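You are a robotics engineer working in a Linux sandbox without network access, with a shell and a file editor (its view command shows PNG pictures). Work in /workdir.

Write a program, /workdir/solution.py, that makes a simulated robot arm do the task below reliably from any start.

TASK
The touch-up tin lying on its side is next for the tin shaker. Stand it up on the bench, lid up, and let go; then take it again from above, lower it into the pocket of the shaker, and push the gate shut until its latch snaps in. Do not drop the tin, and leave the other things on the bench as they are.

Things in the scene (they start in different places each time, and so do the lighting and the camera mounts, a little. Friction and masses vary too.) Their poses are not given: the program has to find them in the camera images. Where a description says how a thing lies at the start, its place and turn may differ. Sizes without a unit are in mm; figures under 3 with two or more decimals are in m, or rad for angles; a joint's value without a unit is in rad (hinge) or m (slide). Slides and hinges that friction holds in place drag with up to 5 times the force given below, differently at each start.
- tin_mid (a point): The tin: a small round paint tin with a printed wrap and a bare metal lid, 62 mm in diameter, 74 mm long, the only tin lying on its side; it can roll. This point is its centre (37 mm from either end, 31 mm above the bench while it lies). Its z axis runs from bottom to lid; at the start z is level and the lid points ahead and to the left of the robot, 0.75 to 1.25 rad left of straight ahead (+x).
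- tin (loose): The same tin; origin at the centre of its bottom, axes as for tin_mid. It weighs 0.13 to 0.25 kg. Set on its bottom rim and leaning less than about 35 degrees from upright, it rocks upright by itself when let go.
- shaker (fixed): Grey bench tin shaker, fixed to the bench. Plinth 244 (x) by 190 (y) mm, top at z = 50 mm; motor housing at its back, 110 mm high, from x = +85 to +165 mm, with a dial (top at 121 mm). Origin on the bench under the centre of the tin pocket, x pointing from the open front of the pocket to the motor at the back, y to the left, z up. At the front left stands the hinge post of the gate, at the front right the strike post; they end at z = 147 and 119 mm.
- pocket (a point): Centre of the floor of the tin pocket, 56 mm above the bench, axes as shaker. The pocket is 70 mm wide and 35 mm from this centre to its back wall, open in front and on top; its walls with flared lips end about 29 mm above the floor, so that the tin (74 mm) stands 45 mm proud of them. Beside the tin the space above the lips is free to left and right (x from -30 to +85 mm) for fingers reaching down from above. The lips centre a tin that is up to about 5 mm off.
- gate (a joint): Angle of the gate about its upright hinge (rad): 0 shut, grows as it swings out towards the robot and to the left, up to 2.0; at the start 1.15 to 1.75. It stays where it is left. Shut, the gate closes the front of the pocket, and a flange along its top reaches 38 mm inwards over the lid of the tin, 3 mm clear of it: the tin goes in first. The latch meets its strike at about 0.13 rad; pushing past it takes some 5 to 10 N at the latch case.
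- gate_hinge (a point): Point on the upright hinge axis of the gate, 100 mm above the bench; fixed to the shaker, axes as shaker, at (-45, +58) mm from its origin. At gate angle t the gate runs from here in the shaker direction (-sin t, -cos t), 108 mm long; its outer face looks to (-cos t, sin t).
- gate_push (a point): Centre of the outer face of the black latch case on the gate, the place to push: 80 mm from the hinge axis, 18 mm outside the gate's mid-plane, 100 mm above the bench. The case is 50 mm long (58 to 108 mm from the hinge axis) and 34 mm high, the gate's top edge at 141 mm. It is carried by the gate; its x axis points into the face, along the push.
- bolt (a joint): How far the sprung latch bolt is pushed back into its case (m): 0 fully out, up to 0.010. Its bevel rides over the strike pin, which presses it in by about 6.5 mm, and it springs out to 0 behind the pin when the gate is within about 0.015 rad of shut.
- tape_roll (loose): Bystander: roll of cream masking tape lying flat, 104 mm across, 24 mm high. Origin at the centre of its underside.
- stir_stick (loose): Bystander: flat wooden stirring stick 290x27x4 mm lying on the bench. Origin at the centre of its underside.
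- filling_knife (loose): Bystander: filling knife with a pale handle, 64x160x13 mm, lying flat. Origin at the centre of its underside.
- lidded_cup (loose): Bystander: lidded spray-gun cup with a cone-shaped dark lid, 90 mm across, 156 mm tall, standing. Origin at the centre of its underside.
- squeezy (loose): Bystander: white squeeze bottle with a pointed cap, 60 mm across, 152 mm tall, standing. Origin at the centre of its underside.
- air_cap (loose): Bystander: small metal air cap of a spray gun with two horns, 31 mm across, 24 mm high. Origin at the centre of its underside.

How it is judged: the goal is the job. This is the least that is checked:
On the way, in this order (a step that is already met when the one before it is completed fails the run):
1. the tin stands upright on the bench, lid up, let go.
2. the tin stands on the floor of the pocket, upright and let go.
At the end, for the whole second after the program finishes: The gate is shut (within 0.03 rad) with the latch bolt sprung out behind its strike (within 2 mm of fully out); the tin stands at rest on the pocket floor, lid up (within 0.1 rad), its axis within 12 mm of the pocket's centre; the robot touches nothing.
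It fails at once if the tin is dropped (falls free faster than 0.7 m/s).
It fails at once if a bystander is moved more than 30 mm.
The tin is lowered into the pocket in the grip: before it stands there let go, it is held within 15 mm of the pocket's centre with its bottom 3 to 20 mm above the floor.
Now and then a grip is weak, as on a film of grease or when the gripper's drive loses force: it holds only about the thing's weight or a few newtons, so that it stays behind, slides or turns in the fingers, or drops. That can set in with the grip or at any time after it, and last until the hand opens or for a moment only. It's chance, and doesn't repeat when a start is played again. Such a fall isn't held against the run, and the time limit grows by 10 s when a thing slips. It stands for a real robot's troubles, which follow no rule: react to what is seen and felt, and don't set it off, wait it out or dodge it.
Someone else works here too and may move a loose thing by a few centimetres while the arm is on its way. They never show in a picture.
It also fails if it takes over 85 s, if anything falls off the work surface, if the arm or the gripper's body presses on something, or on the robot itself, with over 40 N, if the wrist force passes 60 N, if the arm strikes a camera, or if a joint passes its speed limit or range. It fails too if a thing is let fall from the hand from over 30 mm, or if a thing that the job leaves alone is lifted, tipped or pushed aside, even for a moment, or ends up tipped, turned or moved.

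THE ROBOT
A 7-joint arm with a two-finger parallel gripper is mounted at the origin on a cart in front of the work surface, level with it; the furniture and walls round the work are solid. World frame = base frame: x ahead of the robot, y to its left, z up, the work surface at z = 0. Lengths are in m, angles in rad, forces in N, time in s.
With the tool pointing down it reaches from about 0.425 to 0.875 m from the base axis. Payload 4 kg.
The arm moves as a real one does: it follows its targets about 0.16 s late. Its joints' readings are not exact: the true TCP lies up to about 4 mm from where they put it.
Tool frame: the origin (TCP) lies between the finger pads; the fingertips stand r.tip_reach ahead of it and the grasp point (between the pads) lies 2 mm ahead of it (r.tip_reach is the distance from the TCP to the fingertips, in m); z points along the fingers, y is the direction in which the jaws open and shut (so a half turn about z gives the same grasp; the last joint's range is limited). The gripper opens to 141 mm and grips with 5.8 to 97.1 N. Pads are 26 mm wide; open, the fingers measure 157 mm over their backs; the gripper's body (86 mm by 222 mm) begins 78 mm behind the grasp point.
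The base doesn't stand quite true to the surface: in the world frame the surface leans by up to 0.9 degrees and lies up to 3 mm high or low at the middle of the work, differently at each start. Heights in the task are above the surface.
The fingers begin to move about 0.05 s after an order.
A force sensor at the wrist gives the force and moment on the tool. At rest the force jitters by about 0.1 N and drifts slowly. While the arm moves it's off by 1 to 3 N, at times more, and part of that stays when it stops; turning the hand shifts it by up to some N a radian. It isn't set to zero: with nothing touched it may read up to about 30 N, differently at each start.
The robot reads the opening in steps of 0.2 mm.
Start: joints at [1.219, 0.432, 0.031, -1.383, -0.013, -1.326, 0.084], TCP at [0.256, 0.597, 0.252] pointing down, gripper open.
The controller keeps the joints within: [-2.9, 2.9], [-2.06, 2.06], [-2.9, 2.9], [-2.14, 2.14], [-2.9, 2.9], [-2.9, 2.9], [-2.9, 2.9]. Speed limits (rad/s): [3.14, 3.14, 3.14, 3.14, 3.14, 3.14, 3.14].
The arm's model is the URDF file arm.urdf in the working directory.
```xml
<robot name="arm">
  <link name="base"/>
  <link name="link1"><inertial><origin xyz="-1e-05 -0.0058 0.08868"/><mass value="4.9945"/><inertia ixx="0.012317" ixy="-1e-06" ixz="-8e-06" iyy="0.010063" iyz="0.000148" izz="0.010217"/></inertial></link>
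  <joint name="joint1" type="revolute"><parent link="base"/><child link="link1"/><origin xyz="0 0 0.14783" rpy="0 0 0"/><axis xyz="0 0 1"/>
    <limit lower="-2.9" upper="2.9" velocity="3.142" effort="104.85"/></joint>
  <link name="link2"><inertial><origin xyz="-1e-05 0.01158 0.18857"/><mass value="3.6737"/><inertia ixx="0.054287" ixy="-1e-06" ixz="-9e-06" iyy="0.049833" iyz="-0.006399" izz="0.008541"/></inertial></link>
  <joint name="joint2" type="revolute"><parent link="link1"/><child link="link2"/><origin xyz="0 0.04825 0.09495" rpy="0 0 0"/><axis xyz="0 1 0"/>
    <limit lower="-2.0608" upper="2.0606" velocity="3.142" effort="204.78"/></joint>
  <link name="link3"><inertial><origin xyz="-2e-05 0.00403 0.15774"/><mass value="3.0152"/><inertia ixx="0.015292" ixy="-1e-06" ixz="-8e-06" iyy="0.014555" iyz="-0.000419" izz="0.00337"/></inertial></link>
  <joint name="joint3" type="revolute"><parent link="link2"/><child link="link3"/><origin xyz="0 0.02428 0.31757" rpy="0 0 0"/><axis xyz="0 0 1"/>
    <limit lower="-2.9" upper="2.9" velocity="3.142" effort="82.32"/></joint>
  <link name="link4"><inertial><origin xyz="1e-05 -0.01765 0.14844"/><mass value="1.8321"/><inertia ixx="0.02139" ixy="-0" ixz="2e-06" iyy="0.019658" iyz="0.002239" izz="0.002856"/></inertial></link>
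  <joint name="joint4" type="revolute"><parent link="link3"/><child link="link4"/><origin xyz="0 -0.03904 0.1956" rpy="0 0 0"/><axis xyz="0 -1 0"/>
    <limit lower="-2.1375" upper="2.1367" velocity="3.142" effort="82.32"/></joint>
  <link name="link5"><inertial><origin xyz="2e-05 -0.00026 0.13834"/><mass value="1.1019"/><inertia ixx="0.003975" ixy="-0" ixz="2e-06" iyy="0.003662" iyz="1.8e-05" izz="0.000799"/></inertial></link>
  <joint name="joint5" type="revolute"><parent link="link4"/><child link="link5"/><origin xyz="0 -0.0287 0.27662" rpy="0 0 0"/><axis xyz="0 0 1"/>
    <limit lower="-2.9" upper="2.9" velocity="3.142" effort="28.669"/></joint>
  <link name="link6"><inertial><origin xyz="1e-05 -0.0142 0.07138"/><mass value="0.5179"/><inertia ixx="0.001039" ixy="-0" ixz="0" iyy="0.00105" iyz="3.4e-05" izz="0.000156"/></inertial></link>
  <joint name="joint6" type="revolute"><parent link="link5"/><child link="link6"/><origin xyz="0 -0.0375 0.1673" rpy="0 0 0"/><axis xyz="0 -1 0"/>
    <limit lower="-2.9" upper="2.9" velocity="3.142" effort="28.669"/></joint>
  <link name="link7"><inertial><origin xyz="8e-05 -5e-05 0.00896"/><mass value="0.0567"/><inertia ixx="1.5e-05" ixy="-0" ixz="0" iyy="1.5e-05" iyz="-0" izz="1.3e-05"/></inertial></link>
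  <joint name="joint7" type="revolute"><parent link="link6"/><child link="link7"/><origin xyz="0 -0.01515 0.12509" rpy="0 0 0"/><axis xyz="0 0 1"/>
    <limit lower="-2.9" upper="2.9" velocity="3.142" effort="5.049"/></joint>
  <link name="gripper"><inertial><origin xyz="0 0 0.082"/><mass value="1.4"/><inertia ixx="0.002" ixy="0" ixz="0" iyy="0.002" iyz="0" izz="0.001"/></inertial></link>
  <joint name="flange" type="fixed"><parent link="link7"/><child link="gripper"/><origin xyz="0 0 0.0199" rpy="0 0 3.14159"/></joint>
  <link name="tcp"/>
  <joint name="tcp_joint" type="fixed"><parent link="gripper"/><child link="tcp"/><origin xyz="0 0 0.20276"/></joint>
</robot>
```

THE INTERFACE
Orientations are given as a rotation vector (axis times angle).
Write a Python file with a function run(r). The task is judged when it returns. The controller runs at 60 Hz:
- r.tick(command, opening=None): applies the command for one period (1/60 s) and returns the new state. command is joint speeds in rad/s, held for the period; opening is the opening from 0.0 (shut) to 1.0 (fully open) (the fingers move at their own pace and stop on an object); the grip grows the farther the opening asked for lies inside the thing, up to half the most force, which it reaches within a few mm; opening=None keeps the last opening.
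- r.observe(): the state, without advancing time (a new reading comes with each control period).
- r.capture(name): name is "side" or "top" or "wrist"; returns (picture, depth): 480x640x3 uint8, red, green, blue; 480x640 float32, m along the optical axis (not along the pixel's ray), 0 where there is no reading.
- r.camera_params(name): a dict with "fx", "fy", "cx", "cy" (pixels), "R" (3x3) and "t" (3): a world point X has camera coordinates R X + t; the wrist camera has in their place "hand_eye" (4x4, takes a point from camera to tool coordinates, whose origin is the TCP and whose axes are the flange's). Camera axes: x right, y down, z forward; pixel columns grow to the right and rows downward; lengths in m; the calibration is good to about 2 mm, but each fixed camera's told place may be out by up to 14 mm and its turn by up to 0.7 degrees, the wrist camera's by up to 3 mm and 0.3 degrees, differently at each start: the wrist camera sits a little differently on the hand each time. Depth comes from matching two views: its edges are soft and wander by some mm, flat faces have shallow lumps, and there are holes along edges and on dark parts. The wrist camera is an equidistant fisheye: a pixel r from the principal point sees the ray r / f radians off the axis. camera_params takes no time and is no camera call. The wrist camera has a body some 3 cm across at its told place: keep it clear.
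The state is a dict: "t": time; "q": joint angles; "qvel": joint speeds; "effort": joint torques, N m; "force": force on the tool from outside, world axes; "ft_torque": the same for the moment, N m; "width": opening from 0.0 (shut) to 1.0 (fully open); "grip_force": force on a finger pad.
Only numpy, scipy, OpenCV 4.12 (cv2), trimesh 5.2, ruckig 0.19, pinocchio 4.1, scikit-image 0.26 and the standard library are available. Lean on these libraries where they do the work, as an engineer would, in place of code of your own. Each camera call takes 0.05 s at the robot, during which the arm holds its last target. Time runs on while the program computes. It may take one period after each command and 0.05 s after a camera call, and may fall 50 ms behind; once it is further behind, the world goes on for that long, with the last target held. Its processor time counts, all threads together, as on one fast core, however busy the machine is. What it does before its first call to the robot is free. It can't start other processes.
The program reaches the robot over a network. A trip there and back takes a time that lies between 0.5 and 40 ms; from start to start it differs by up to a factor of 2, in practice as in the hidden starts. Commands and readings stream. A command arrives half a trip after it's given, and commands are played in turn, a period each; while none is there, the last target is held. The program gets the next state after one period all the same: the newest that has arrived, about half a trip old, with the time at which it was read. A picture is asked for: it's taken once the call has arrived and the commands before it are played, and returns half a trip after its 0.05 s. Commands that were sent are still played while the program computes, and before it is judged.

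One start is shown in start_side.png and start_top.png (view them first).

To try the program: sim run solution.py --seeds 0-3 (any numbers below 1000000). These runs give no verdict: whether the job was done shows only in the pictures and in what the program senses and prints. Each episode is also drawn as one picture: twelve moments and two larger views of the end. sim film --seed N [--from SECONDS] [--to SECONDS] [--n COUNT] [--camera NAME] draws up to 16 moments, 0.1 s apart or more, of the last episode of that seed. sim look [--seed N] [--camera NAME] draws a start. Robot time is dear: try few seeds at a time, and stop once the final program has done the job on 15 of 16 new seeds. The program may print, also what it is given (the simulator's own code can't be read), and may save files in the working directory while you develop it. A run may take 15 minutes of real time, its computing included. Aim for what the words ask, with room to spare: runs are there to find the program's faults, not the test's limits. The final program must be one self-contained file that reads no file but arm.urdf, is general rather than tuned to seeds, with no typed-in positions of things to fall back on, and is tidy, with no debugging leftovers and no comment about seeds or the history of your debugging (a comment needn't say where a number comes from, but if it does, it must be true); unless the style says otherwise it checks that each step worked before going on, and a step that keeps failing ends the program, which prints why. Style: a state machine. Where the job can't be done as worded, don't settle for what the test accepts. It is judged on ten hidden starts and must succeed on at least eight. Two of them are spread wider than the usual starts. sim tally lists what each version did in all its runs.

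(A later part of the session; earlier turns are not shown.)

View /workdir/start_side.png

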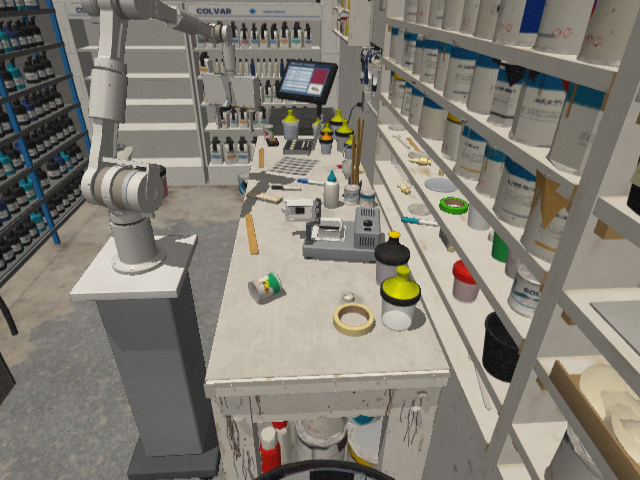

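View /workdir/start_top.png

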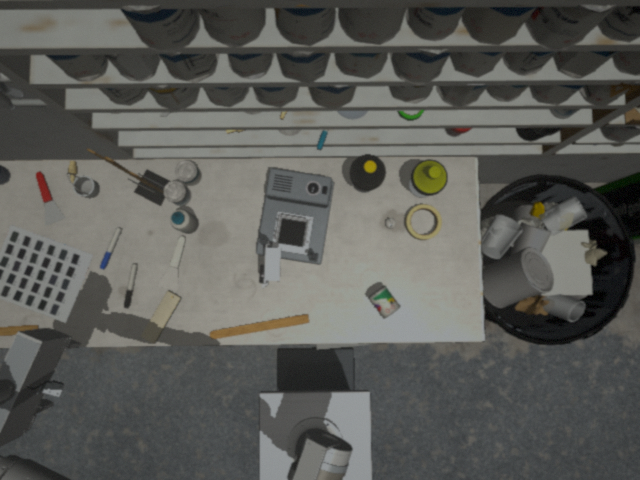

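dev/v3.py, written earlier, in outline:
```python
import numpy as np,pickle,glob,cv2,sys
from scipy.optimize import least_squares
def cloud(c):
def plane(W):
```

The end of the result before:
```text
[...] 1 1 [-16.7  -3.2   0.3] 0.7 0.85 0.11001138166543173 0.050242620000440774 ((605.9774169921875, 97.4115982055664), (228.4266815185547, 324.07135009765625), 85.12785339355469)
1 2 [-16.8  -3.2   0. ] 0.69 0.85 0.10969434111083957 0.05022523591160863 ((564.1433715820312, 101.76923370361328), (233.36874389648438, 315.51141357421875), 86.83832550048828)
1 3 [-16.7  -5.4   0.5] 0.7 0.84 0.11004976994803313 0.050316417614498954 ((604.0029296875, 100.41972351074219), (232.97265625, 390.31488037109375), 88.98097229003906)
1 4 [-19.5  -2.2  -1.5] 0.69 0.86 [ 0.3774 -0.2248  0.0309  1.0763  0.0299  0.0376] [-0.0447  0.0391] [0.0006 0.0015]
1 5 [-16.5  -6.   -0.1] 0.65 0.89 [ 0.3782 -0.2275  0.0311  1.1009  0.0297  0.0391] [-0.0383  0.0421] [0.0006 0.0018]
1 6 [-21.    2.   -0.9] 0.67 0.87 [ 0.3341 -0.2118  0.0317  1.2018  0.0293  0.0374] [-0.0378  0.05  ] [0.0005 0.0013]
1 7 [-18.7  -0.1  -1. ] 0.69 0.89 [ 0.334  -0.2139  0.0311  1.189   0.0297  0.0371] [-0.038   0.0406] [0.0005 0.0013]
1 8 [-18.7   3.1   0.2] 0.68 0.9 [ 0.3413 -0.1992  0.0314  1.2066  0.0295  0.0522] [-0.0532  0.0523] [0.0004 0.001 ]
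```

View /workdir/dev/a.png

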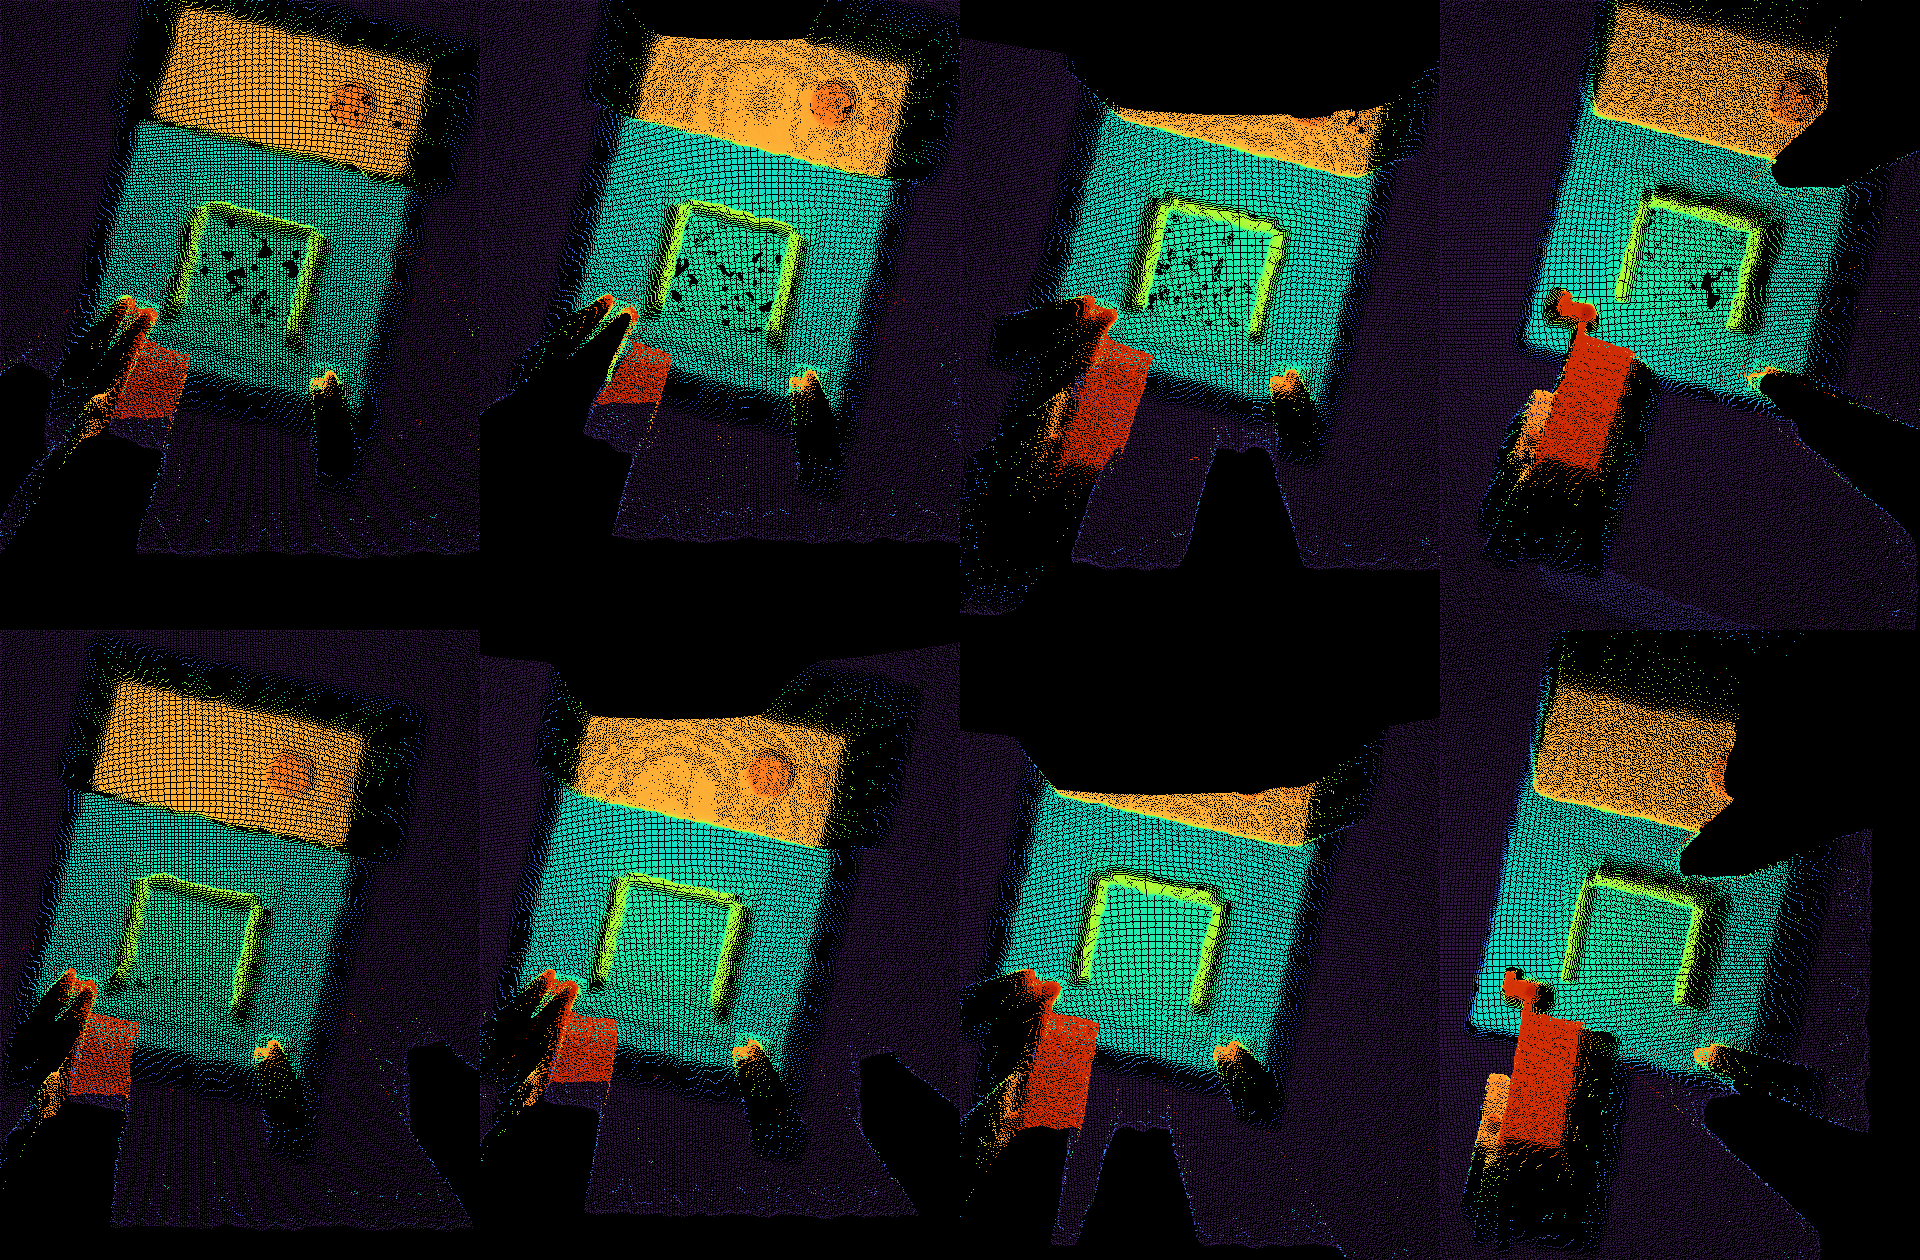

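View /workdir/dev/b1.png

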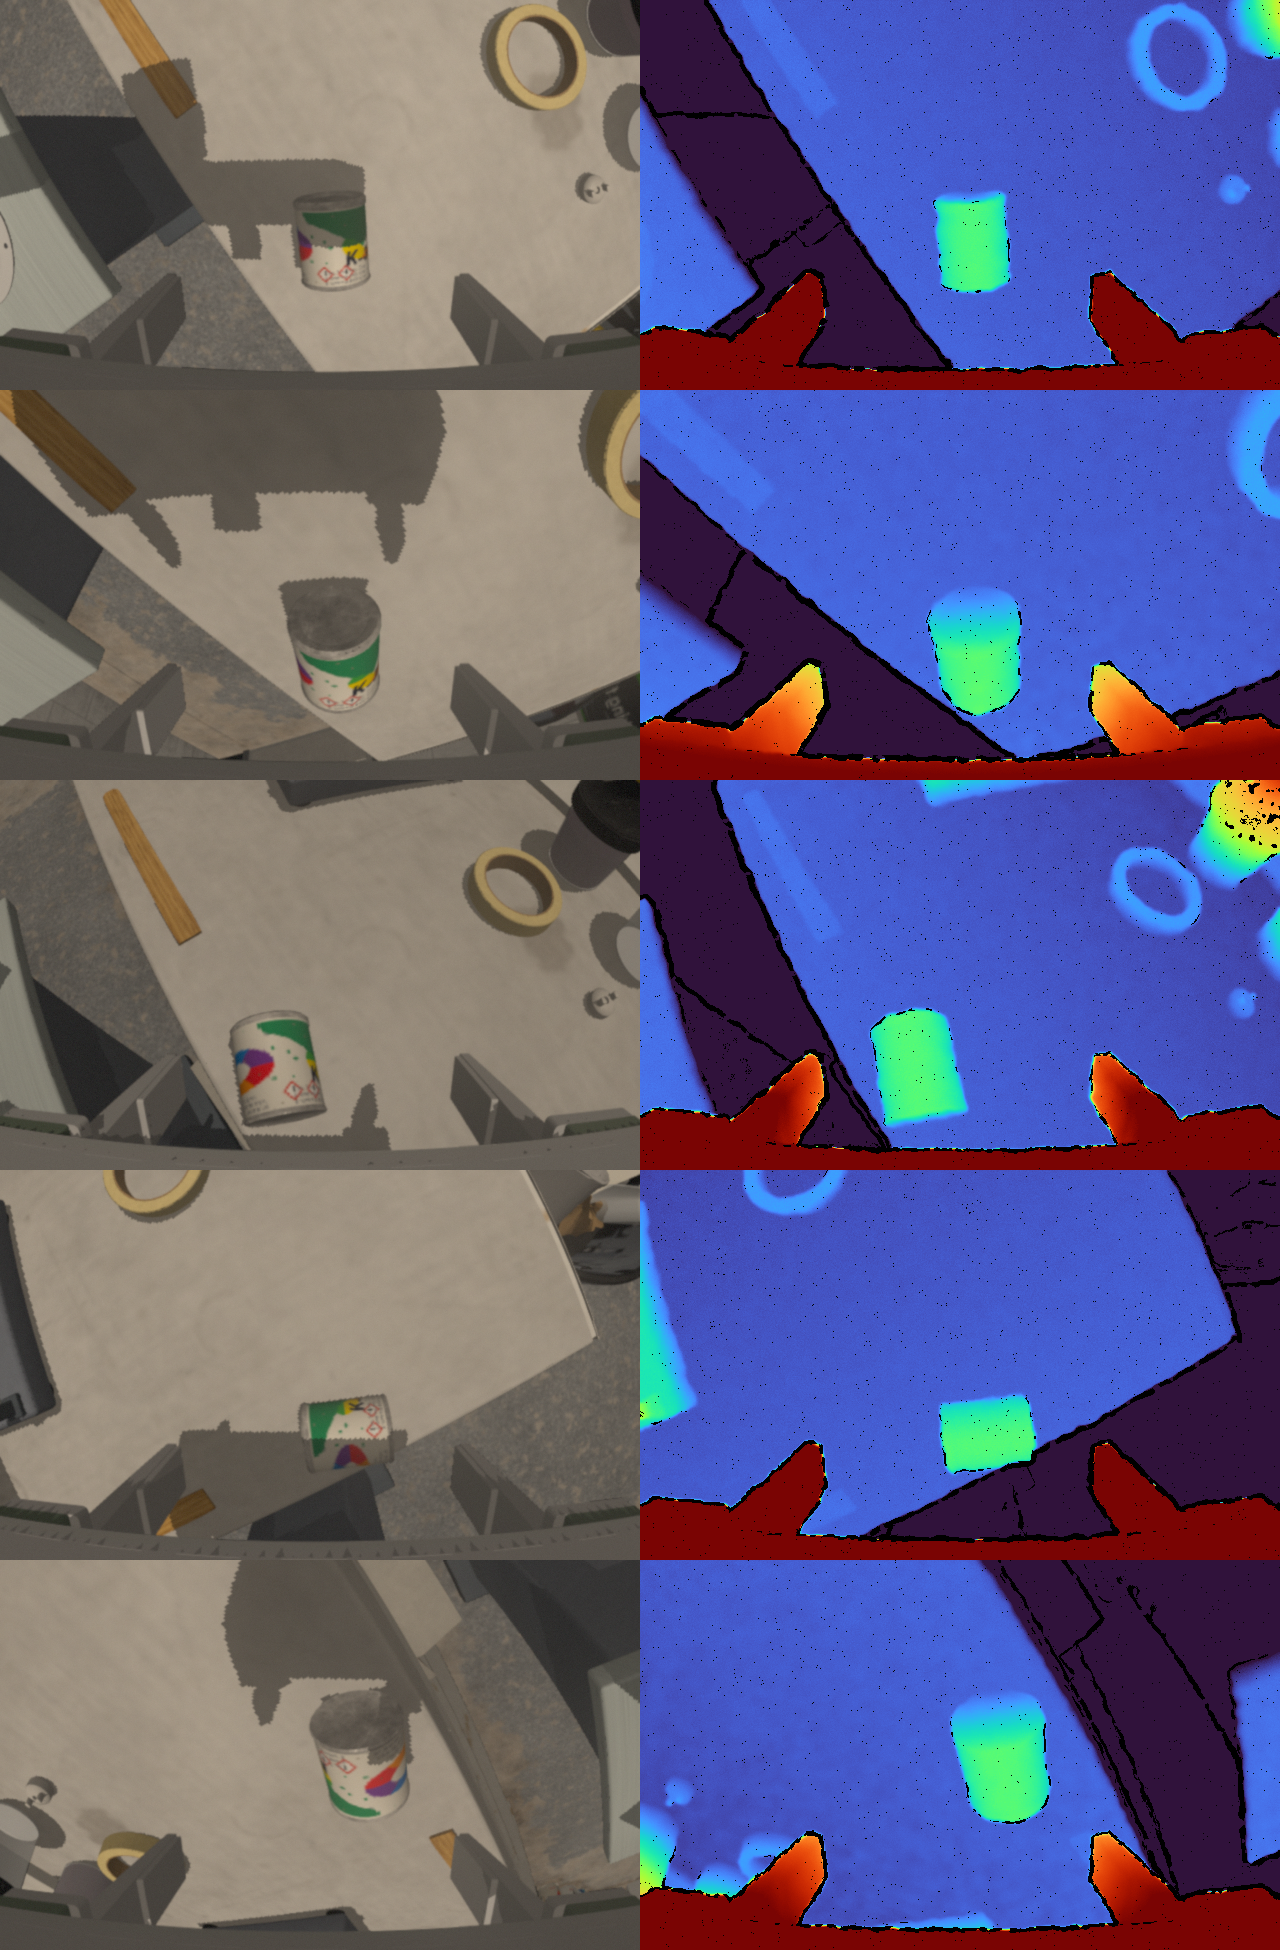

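```bash
cd /workdir; cat > dev/v4.py <<'E'
import numpy as np,pickle,glob,cv2,sys
sys.path.insert(0,'dev');from v3 import *
np.set_printoptions(linewidth=200,suppress=True)
fs=sorted(glob.glob('dev/e_*.pkl'))
caps,log=pickle.load(open(fs[0],'rb'))
for i in list(range(60,250,6))+list(range(230,330,3)):
    q,s=log[i];print(i,s['t'],np.round((s['q']-q)*1000,1),np.round(s['force'],1),round(s['width'],3),round(s['grip_force'],1))
def box(P,lo,hi):
    lo=np.array(lo)/1e3;hi=np.array(hi)/1e3;e=abs(P-(lo+hi)/2)-(hi-lo)/2
    return np.linalg.norm(np.maximum(e,0),axis=1)+np.minimum(e.max(1),0)
B=[((-79,-95,-10),(165,95,50)),((85,-90,0),(165,90,110)),((-30,35,0),(42,42,84)),((-30,-42,0),(42,-35,84)),((35,-42,0),(42,42,84)),((-50,-50,0),(50,50,55))]
def loc(x,W):
    c,s=np.cos(x[3]),np.sin(x[3]);return (W-x[:3])@np.array([[c,-s,0],[s,c,0],[0,0,1]])
A=[];C=[]
for j,f in enumerate(fs):
    caps,log=pickle.load(open(f,'rb'));wc=[c for c in caps if c[0]=='wrist']
    for i in range(4):
        W,Pt,col=cloud(wc[i]);pl,_,_=plane(W);W[:,2]-=(W[:,:2]-[.5,0])@pl[:2]+pl[2]
        x=np.array([[.612,.077,0,-.24],[.588,.112,0,-.2]][j]);L=loc(x,W);k=(Pt[:,2]>.03)&(L[:,2]>.015)&(L[:,2]<.116)&(abs(L[:,1])<.115)&(L[:,0]>-.09)&(L[:,0]<.18);Q=W[k][::5]
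        for fsx in(.004,.001):x=least_squares(lambda x:np.min([box(loc(x,Q),*b) for b in B],0),x,loss='cauchy',f_scale=fsx).x
        print(j,i,x.round(4));k=Pt[:,2]>.03;A.append(loc(x,W[k]));C.append(col[k])
def ras(L,col,a,b,S=3000):
    u=(L[:,a]*S+450).astype(int);v=(600-L[:,b]*S).astype(int);ok=(u>=0)&(u<1000)&(v>=0)&(v<1150)
    im=np.zeros((1150,1000,3),'u1');im[v[ok],u[ok]]=col[ok];return im
L=np.vstack(A);col=np.vstack(C)[:,::-1];o=np.argsort(L[:,2]);L=L[o];col=col[o]
h=cv2.applyColorMap(np.clip(L[:,2]/.16*255,1,255).astype('u1')[:,None],cv2.COLORMAP_TURBO)[:,0]
M=L*[1,-1,1];im=np.hstack([ras(M,h,1,0),ras(M,col,1,0)])
for g in range(-150,200,50):
    cv2.line(im,(0,600-g*3),(2000,600-g*3),(255,255,255));
    for o in(450,1450):cv2.line(im,(o+g*3,0),(o+g*3,1150),(255,255,255))
cv2.imwrite('dev/a.png',im)
k=abs(L[:,1])<.02;k2=abs(L[:,0])<.02;w=np.full((len(L),3),255,'u1')
S=6000
def sec(P,a):
    im=np.zeros((600,1900,3),'u1');u=(P[:,a]*S+750).astype(int);v=(750-P[:,2]*S).astype(int);ok=(u>=0)&(u<1900)&(v>=0)&(v<600);im[v[ok],u[ok]]=255
    for g in range(-120,190,10):cv2.line(im,(750+g*6,0),(750+g*6,600),(0,90,0) if g%50 else (0,0,200))
    for g in range(30,130,10):cv2.line(im,(0,750-g*6),(1900,750-g*6),(0,90,0) if g%50 else (0,0,200))
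    return im
cv2.imwrite('dev/b.png',np.vstack([sec(L[k],0),sec(L[k2|(abs(L[:,0]-.1)<.005)],1)]))
E
python dev/v4.py
```

View /workdir/dev/a.png

View /workdir/dev/b.png

```text
60 1.15 [189.3   6.5   3.   11.7  -6.5   1.8 -22.2] [ 8.5  4.4 -8.9] 1.001 0.0
66 1.25 [140.1   4.8  -5.4  10.3 -11.1   0.6 -11.3] [ 6.   0.6 -8.2] 1.001 0.0
72 1.35 [86.6  3.  -6.9  8.8 -6.3  0.  -7.2] [  4.6   3.  -11.1] 1.001 0.0
78 1.45 [37.3  1.5 -8.8  7.6 -6.  -0.4 -3.5] [ 4.9 -0.4 -8.9] 1.001 0.0
84 1.55 [ 6.1  0.5 -9.3  6.9 -4.9 -2.1 -1.3] [ 4.5  1.8 -8.6] 1.001 0.0
90 1.65 [-3.7 -0.  -7.7  6.  -2.6 -5.4 -0.9] [ 4.4  2.6 -8.9] 1.001 0.0
96 1.75 [-2.2 -0.1 -2.3  5.5 -0.8 -3.9 -1.2] [ 4.9  4.1 -9.7] 1.001 0.0
102 1.85 [ 2.5 -0.1 -0.9  5.4  0.8 -3.2 -2. ] [ 4.6  5.7 -9.1] 1.001 0.0
108 1.95 [-0.2 -0.1 -1.2  5.1  0.5 -2.3 -1.9] [ 5.2  4.  -9.2] 1.001 0.0
114 2.05 [-1.3 -0.1 -1.2  5.2  0.5 -2.4 -1.9] [ 4.7  3.8 -9.1] 1.001 0.0
120 2.15 [-0.9 -0.1 -1.2  5.   0.6 -2.4 -1.8] [ 4.6  4.1 -9.5] 1.001 0.0
126 2.325 [-0.9 -0.  -2.3  5.8  0.5 -3.1 -1.8] [ 4.5  4.  -8.9] 1.001 0.0
132 2.425 [-2.2  0.7 -3.  12.4  0.6 -9.2 -2.1] [ 4.3  3.8 -9.1] 1.001 0.0
138 2.525 [ -3.6   2.4  -3.2  25.2   0.5 -20.2  -2.6] [ 4.3  3.5 -8.9] 1.001 0.0
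144 2.625 [ -4.8   3.9  -3.4  40.    0.5 -32.3  -3.3] [ 4.9  3.5 -8.4] 1.001 0.0
150 2.725 [ -6.3   5.1  -3.4  51.9   0.5 -42.8  -3.9] [ 4.9  4.1 -9.4] 1.001 0.0
156 2.825 [ -7.4   5.8  -3.6  57.4   0.2 -48.3  -4.2] [ 4.4  3.8 -8.3] 1.001 0.0
162 2.925 [ -7.2   5.6  -3.6  55.    0.2 -46.7  -4.1] [ 5.5  3.5 -9.1] 1.001 0.0
168 3.025 [ -6.2   4.6  -3.6  45.3   0.1 -38.5  -3.6] [ 4.4  2.8 -8.2] 1.001 0.0
174 3.125 [ -5.1   3.   -3.6  31.1   0.2 -26.7  -2.9] [ 4.5  3.7 -9.6] 1.001 0.0
180 3.225 [ -4.    1.4  -3.6  17.    0.2 -17.3  -2.3] [ 4.3  3.  -8.8] 1.001 0.0
186 3.325 [-3.4  0.5 -3.6  8.9  0.1 -8.7 -1.8] [ 4.6  3.4 -9. ] 1.001 0.0
192 3.425 [-3.1  0.1 -3.6  6.2 -0.2 -4.9 -1.7] [ 4.2  3.5 -8.7] 1.001 0.0
198 3.525 [-3.1 -0.1 -3.6  5.5 -0.2 -3.5 -1.7] [ 4.3  3.8 -8.8] 1.001 0.0
204 3.625 [-3.1 -0.1 -3.6  5.2 -0.2 -2.9 -1.6] [ 4.1  3.7 -8.8] 1.001 0.0
210 3.725 [-3.1 -0.1 -3.6  5.1 -0.2 -2.6 -1.6] [ 3.9  3.7 -8.8] 1.001 0.0
216 3.825 [-3.  -0.1 -3.6  5.  -0.2 -2.5 -1.6] [ 4.   3.7 -8.8] 1.001 0.0
222 4.0 [-3.1 -0.1 -3.6  5.  -0.2 -2.3 -1.6] [ 4.   3.8 -8.8] 1.001 0.0
228 4.1 [-3.2  1.1 -3.6  6.6 -0.2 -2.8 -1.9] [ 4.1  3.7 -8.7] 0.984 0.0
234 4.2 [-4.2  6.  -3.6 13.2 -0.2 -4.4 -2.7] [ 4.4  3.7 -8.7] 0.899 0.0
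240 4.3 [-5.5 13.4 -3.6 23.6 -0.2 -5.6 -3.9] [ 4.7  3.6 -8.8] 0.799 0.0
246 4.4 [-6.8 20.9 -3.6 34.5 -0.2 -7.5 -5.3] [ 4.1  3.8 -9. ] 0.699 0.0
230 4.1333 [-3.4  2.3 -3.6  8.2 -0.3 -3.2 -2.1] [ 4.2  3.4 -8.6] 0.959 0.0
233 4.1833 [-4.   5.  -3.6 11.8 -0.2 -4.1 -2.5] [ 4.3  3.6 -8.9] 0.915 0.0
236 4.2333 [-4.6  8.3 -3.6 16.4 -0.3 -5.1 -3.1] [ 4.5  3.5 -8.7] 0.865 0.0
239 4.2833 [-5.3 12.1 -3.6 21.8 -0.3 -5.6 -3.7] [ 4.6  3.7 -8.9] 0.816 0.0
242 4.3333 [-6.  16.  -3.6 27.4 -0.3 -5.1 -4.4] [ 4.4  3.7 -9. ] 0.765 0.0
245 4.3833 [-6.6 19.8 -3.6 32.8 -0.3 -6.6 -5.1] [ 4.1  4.  -9.1] 0.715 0.0
248 4.4333 [-7.2 23.  -3.6 37.4 -0.2 -8.9 -5.6] [ 4.5  3.9 -9. ] 0.666 0.0
251 4.4833 [ -7.7  25.5  -3.6  41.   -0.3 -10.6  -6.1] [ 4.8  4.  -9. ] 0.615 0.0
254 4.5333 [ -7.9  27.   -3.6  43.3  -0.2 -11.8  -6.4] [ 5.1  4.1 -9. ] 0.564 0.0
257 4.5833 [ -8.   27.5  -3.6  44.2  -0.3 -12.5  -6.5] [ 4.9  3.5 -9. ] 0.513 0.0
260 4.6333 [ -7.9  27.   -3.6  43.6  -0.2 -12.7  -6.5] [ 4.8  3.9 -9. ] 0.463 0.0
263 4.6833 [ -7.6  25.5  -3.6  41.5  -0.2 -12.4  -6.2] [ 4.1  2.6 -8.4] 0.412 0.0
266 4.7333 [ -7.2  23.   -3.7  38.1  -0.3 -11.7  -5.8] [ 4.8  3.3 -8.3] 0.361 0.0
269 4.7833 [ -6.6  19.8  -3.6  33.6  -0.2 -11.   -5.2] [ 4.1  3.2 -9.1] 0.312 0.0
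272 4.8333 [ -5.9  16.   -3.6  28.3  -0.2 -11.2  -4.6] [ 4.5  3.6 -9.2] 0.261 0.0
275 4.8833 [ -5.2  12.   -3.7  22.6  -0.2 -11.8  -3.9] [ 3.6  3.2 -8.7] 0.211 0.0
278 4.9333 [-4.6  8.2 -3.7 17.1 -0.2 -9.3 -3.2] [ 4.6  4.3 -8.9] 0.16 0.0
281 4.9833 [-3.9  5.  -3.7 12.6 -0.2 -7.1 -2.6] [ 4.4  3.6 -8.9] 0.109 0.0
284 5.0333 [-3.6  2.8 -3.7  9.3 -0.2 -5.6 -2.2] [ 4.3  3.5 -9.1] 0.058 0.0
287 5.0833 [-3.3  1.5 -3.6  7.4 -0.2 -4.5 -2. ] [ 4.3  3.6 -9. ] 0.022 0.0
290 5.1333 [-3.2  0.8 -3.7  6.3 -0.2 -3.8 -1.8] [ 4.1  3.5 -9.1] 0.008 0.0
293 5.1833 [-3.2  0.5 -3.7  5.7 -0.3 -3.3 -1.7] [ 4.3  3.4 -9. ] 0.003 0.0
296 5.2333 [-3.2  0.3 -3.7  5.4 -0.3 -3.  -1.7] [ 4.4  3.4 -8.7] 0.003 0.0
299 5.2833 [-3.1  0.3 -3.7  5.2 -0.2 -2.8 -1.7] [ 4.5  3.4 -8.8] 0.003 0.0
302 5.3333 [-3.2  0.2 -3.7  5.1 -0.2 -2.6 -1.6] [ 4.4  3.5 -8.7] 0.003 0.0
305 5.3833 [-3.1  0.2 -3.6  5.  -0.2 -2.5 -1.7] [ 4.5  3.6 -8.7] 0.003 0.0
308 5.4333 [-3.1  0.2 -3.7  5.  -0.2 -2.5 -1.6] [ 4.4  3.6 -8.8] 0.003 0.0
311 5.4833 [-3.1  0.2 -3.7  5.  -0.3 -2.4 -1.7] [ 4.4  3.5 -8.8] 0.003 0.0
314 5.5333 [-3.1  0.1 -3.7  5.  -0.3 -2.4 -1.7] [ 4.4  3.4 -8.9] 0.003 0.0
317 5.5833 [-3.1  0.1 -3.6  4.9 -0.2 -2.4 -1.6] [ 4.4  3.5 -8.8] 0.003 0.0
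320 5.6333 [-3.1  0.1 -3.7  4.9 -0.3 -2.3 -1.6] [ 4.3  3.5 -8.7] 0.003 0.0
323 5.9 [-3.1 -0.  -3.6  4.9 -0.2 -2.3 -1.5] [ 4.4  3.5 -8.7] 0.003 0.0
326 5.95 [-3.1 -0.1 -3.7  4.8 -0.2 -2.3 -0.6] [ 4.5  3.5 -8.8] 0.005 0.0
329 6.0 [-3.1 -0.2 -3.7  4.6 -0.3 -2.2  2.3] [ 4.5  3.5 -8.7] 0.031 0.0
0 0 [ 0.6167  0.0759  0.0004 -0.2621]
0 1 [ 0.6187  0.075   0.0005 -0.2435]
0 2 [ 0.6188  0.0747  0.0004 -0.2487]
0 3 [ 0.621   0.0747  0.0005 -0.2533]
1 0 [ 0.5891  0.1134  0.0001 -0.2352]
1 1 [ 0.59    0.1137  0.0001 -0.2227]
1 2 [ 0.5899  0.1134  0.0001 -0.2208]
1 3 [ 0.5892  0.1112  0.0002 -0.2276]
```

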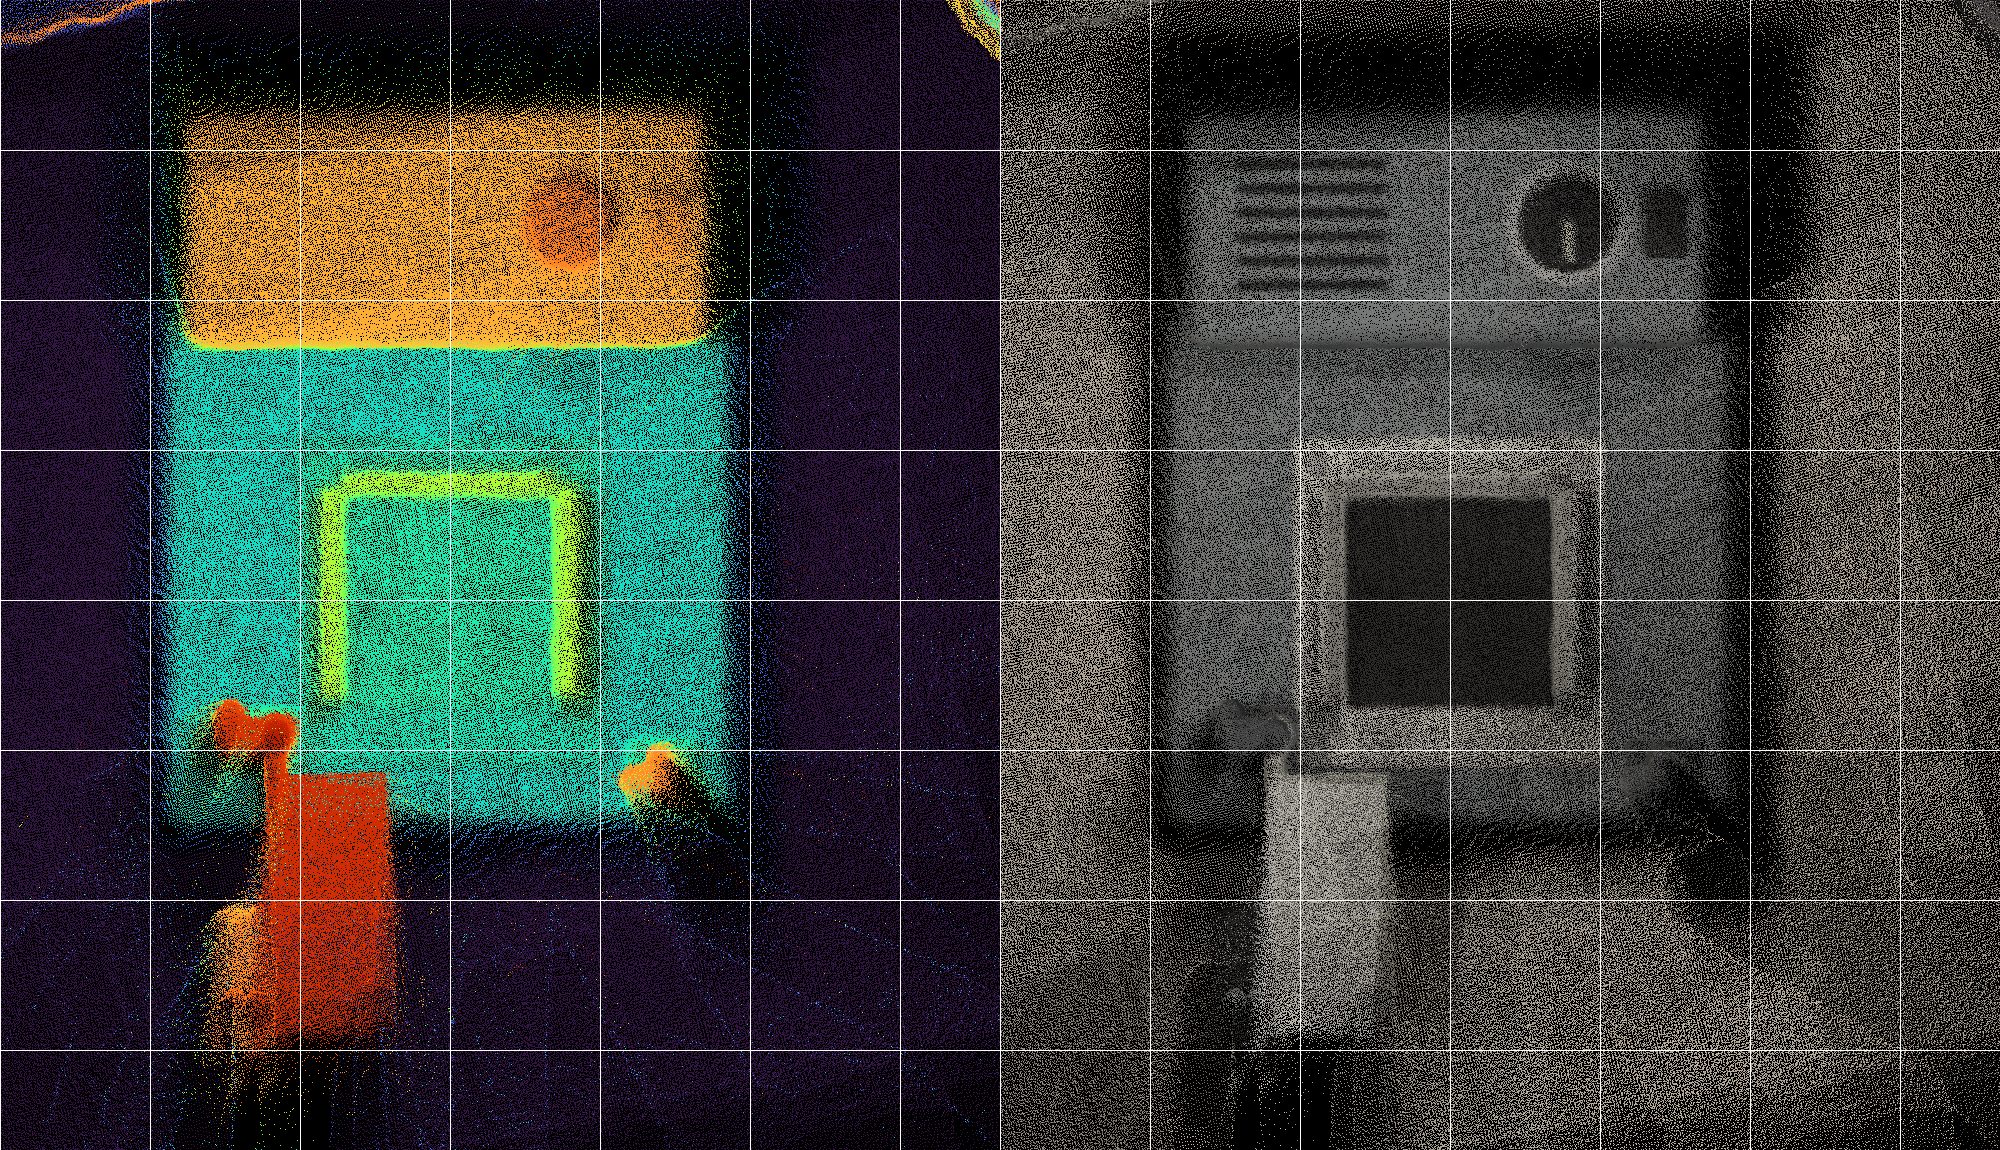

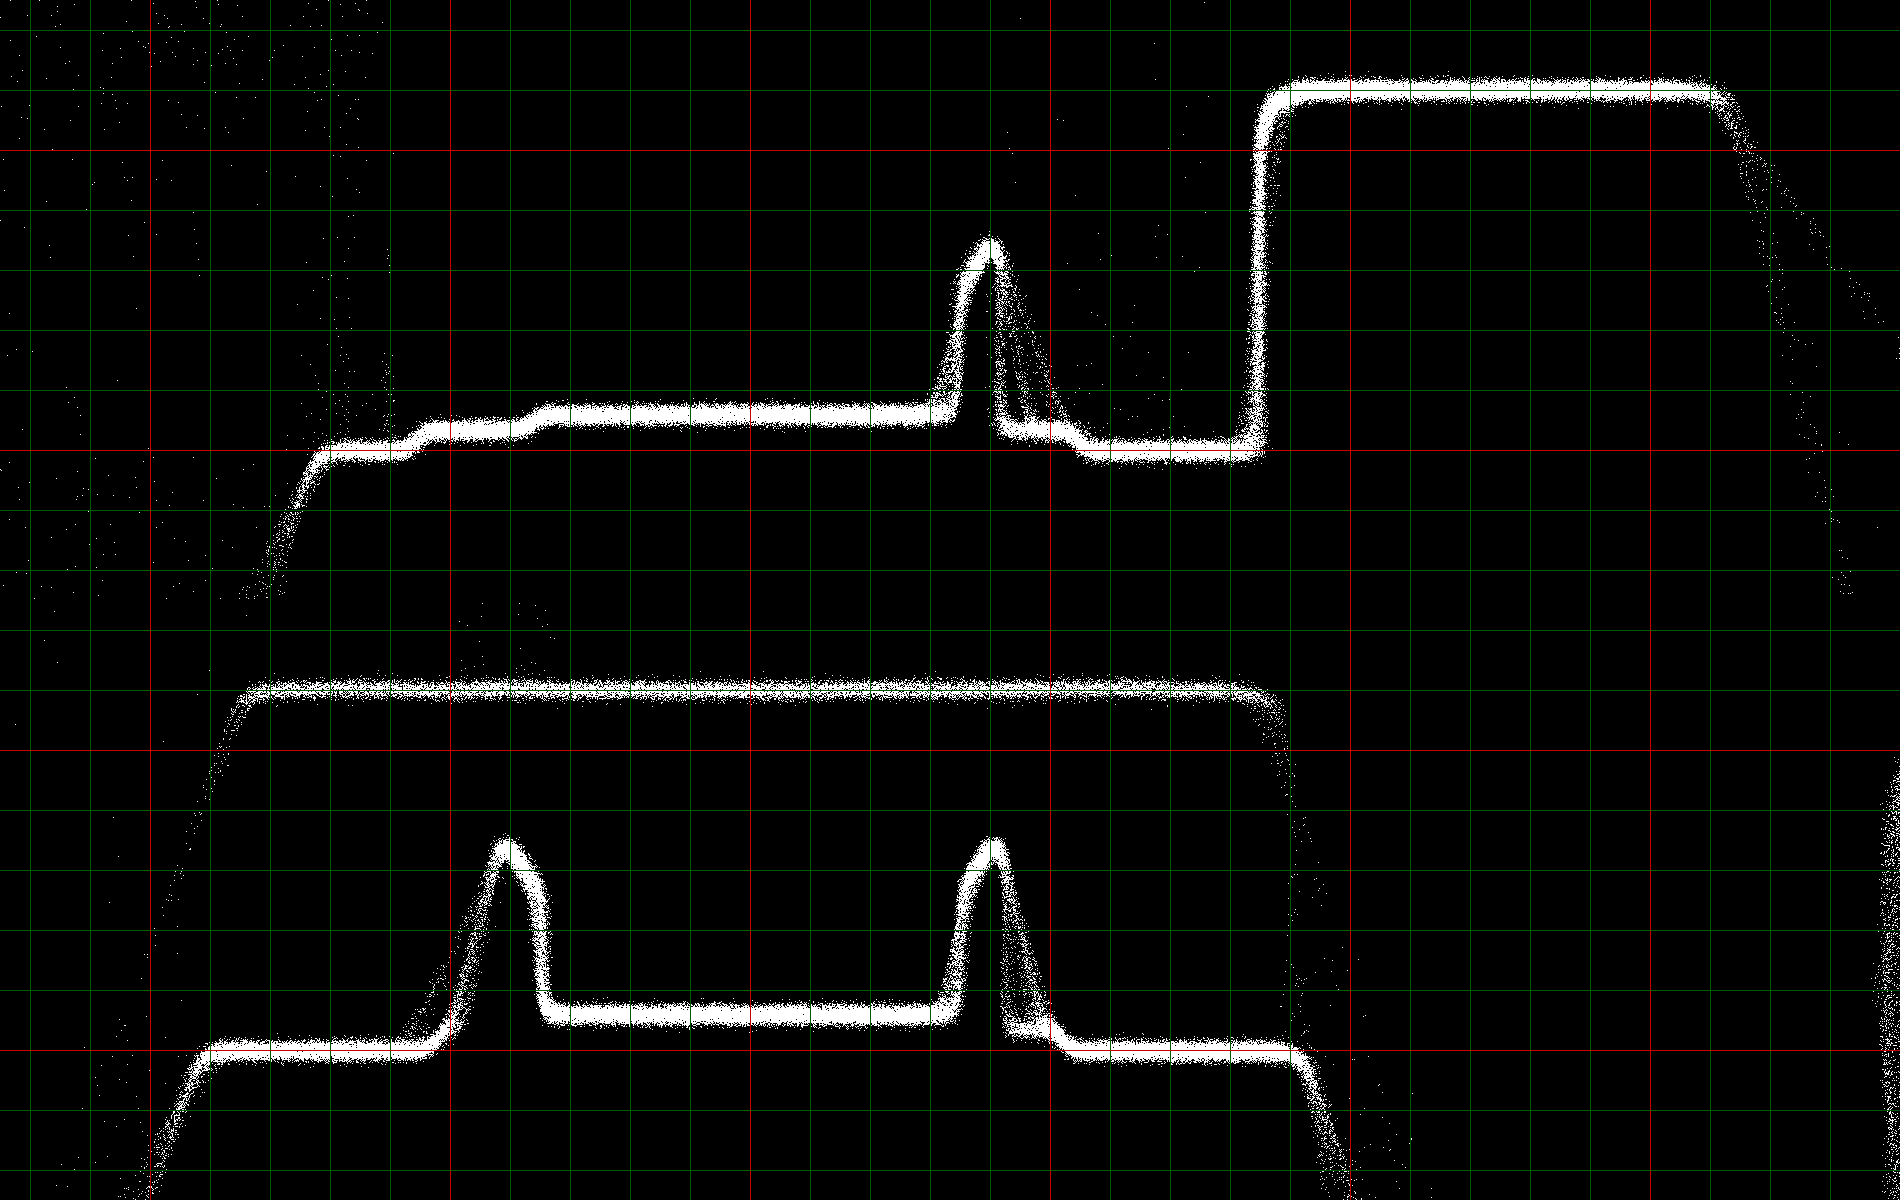

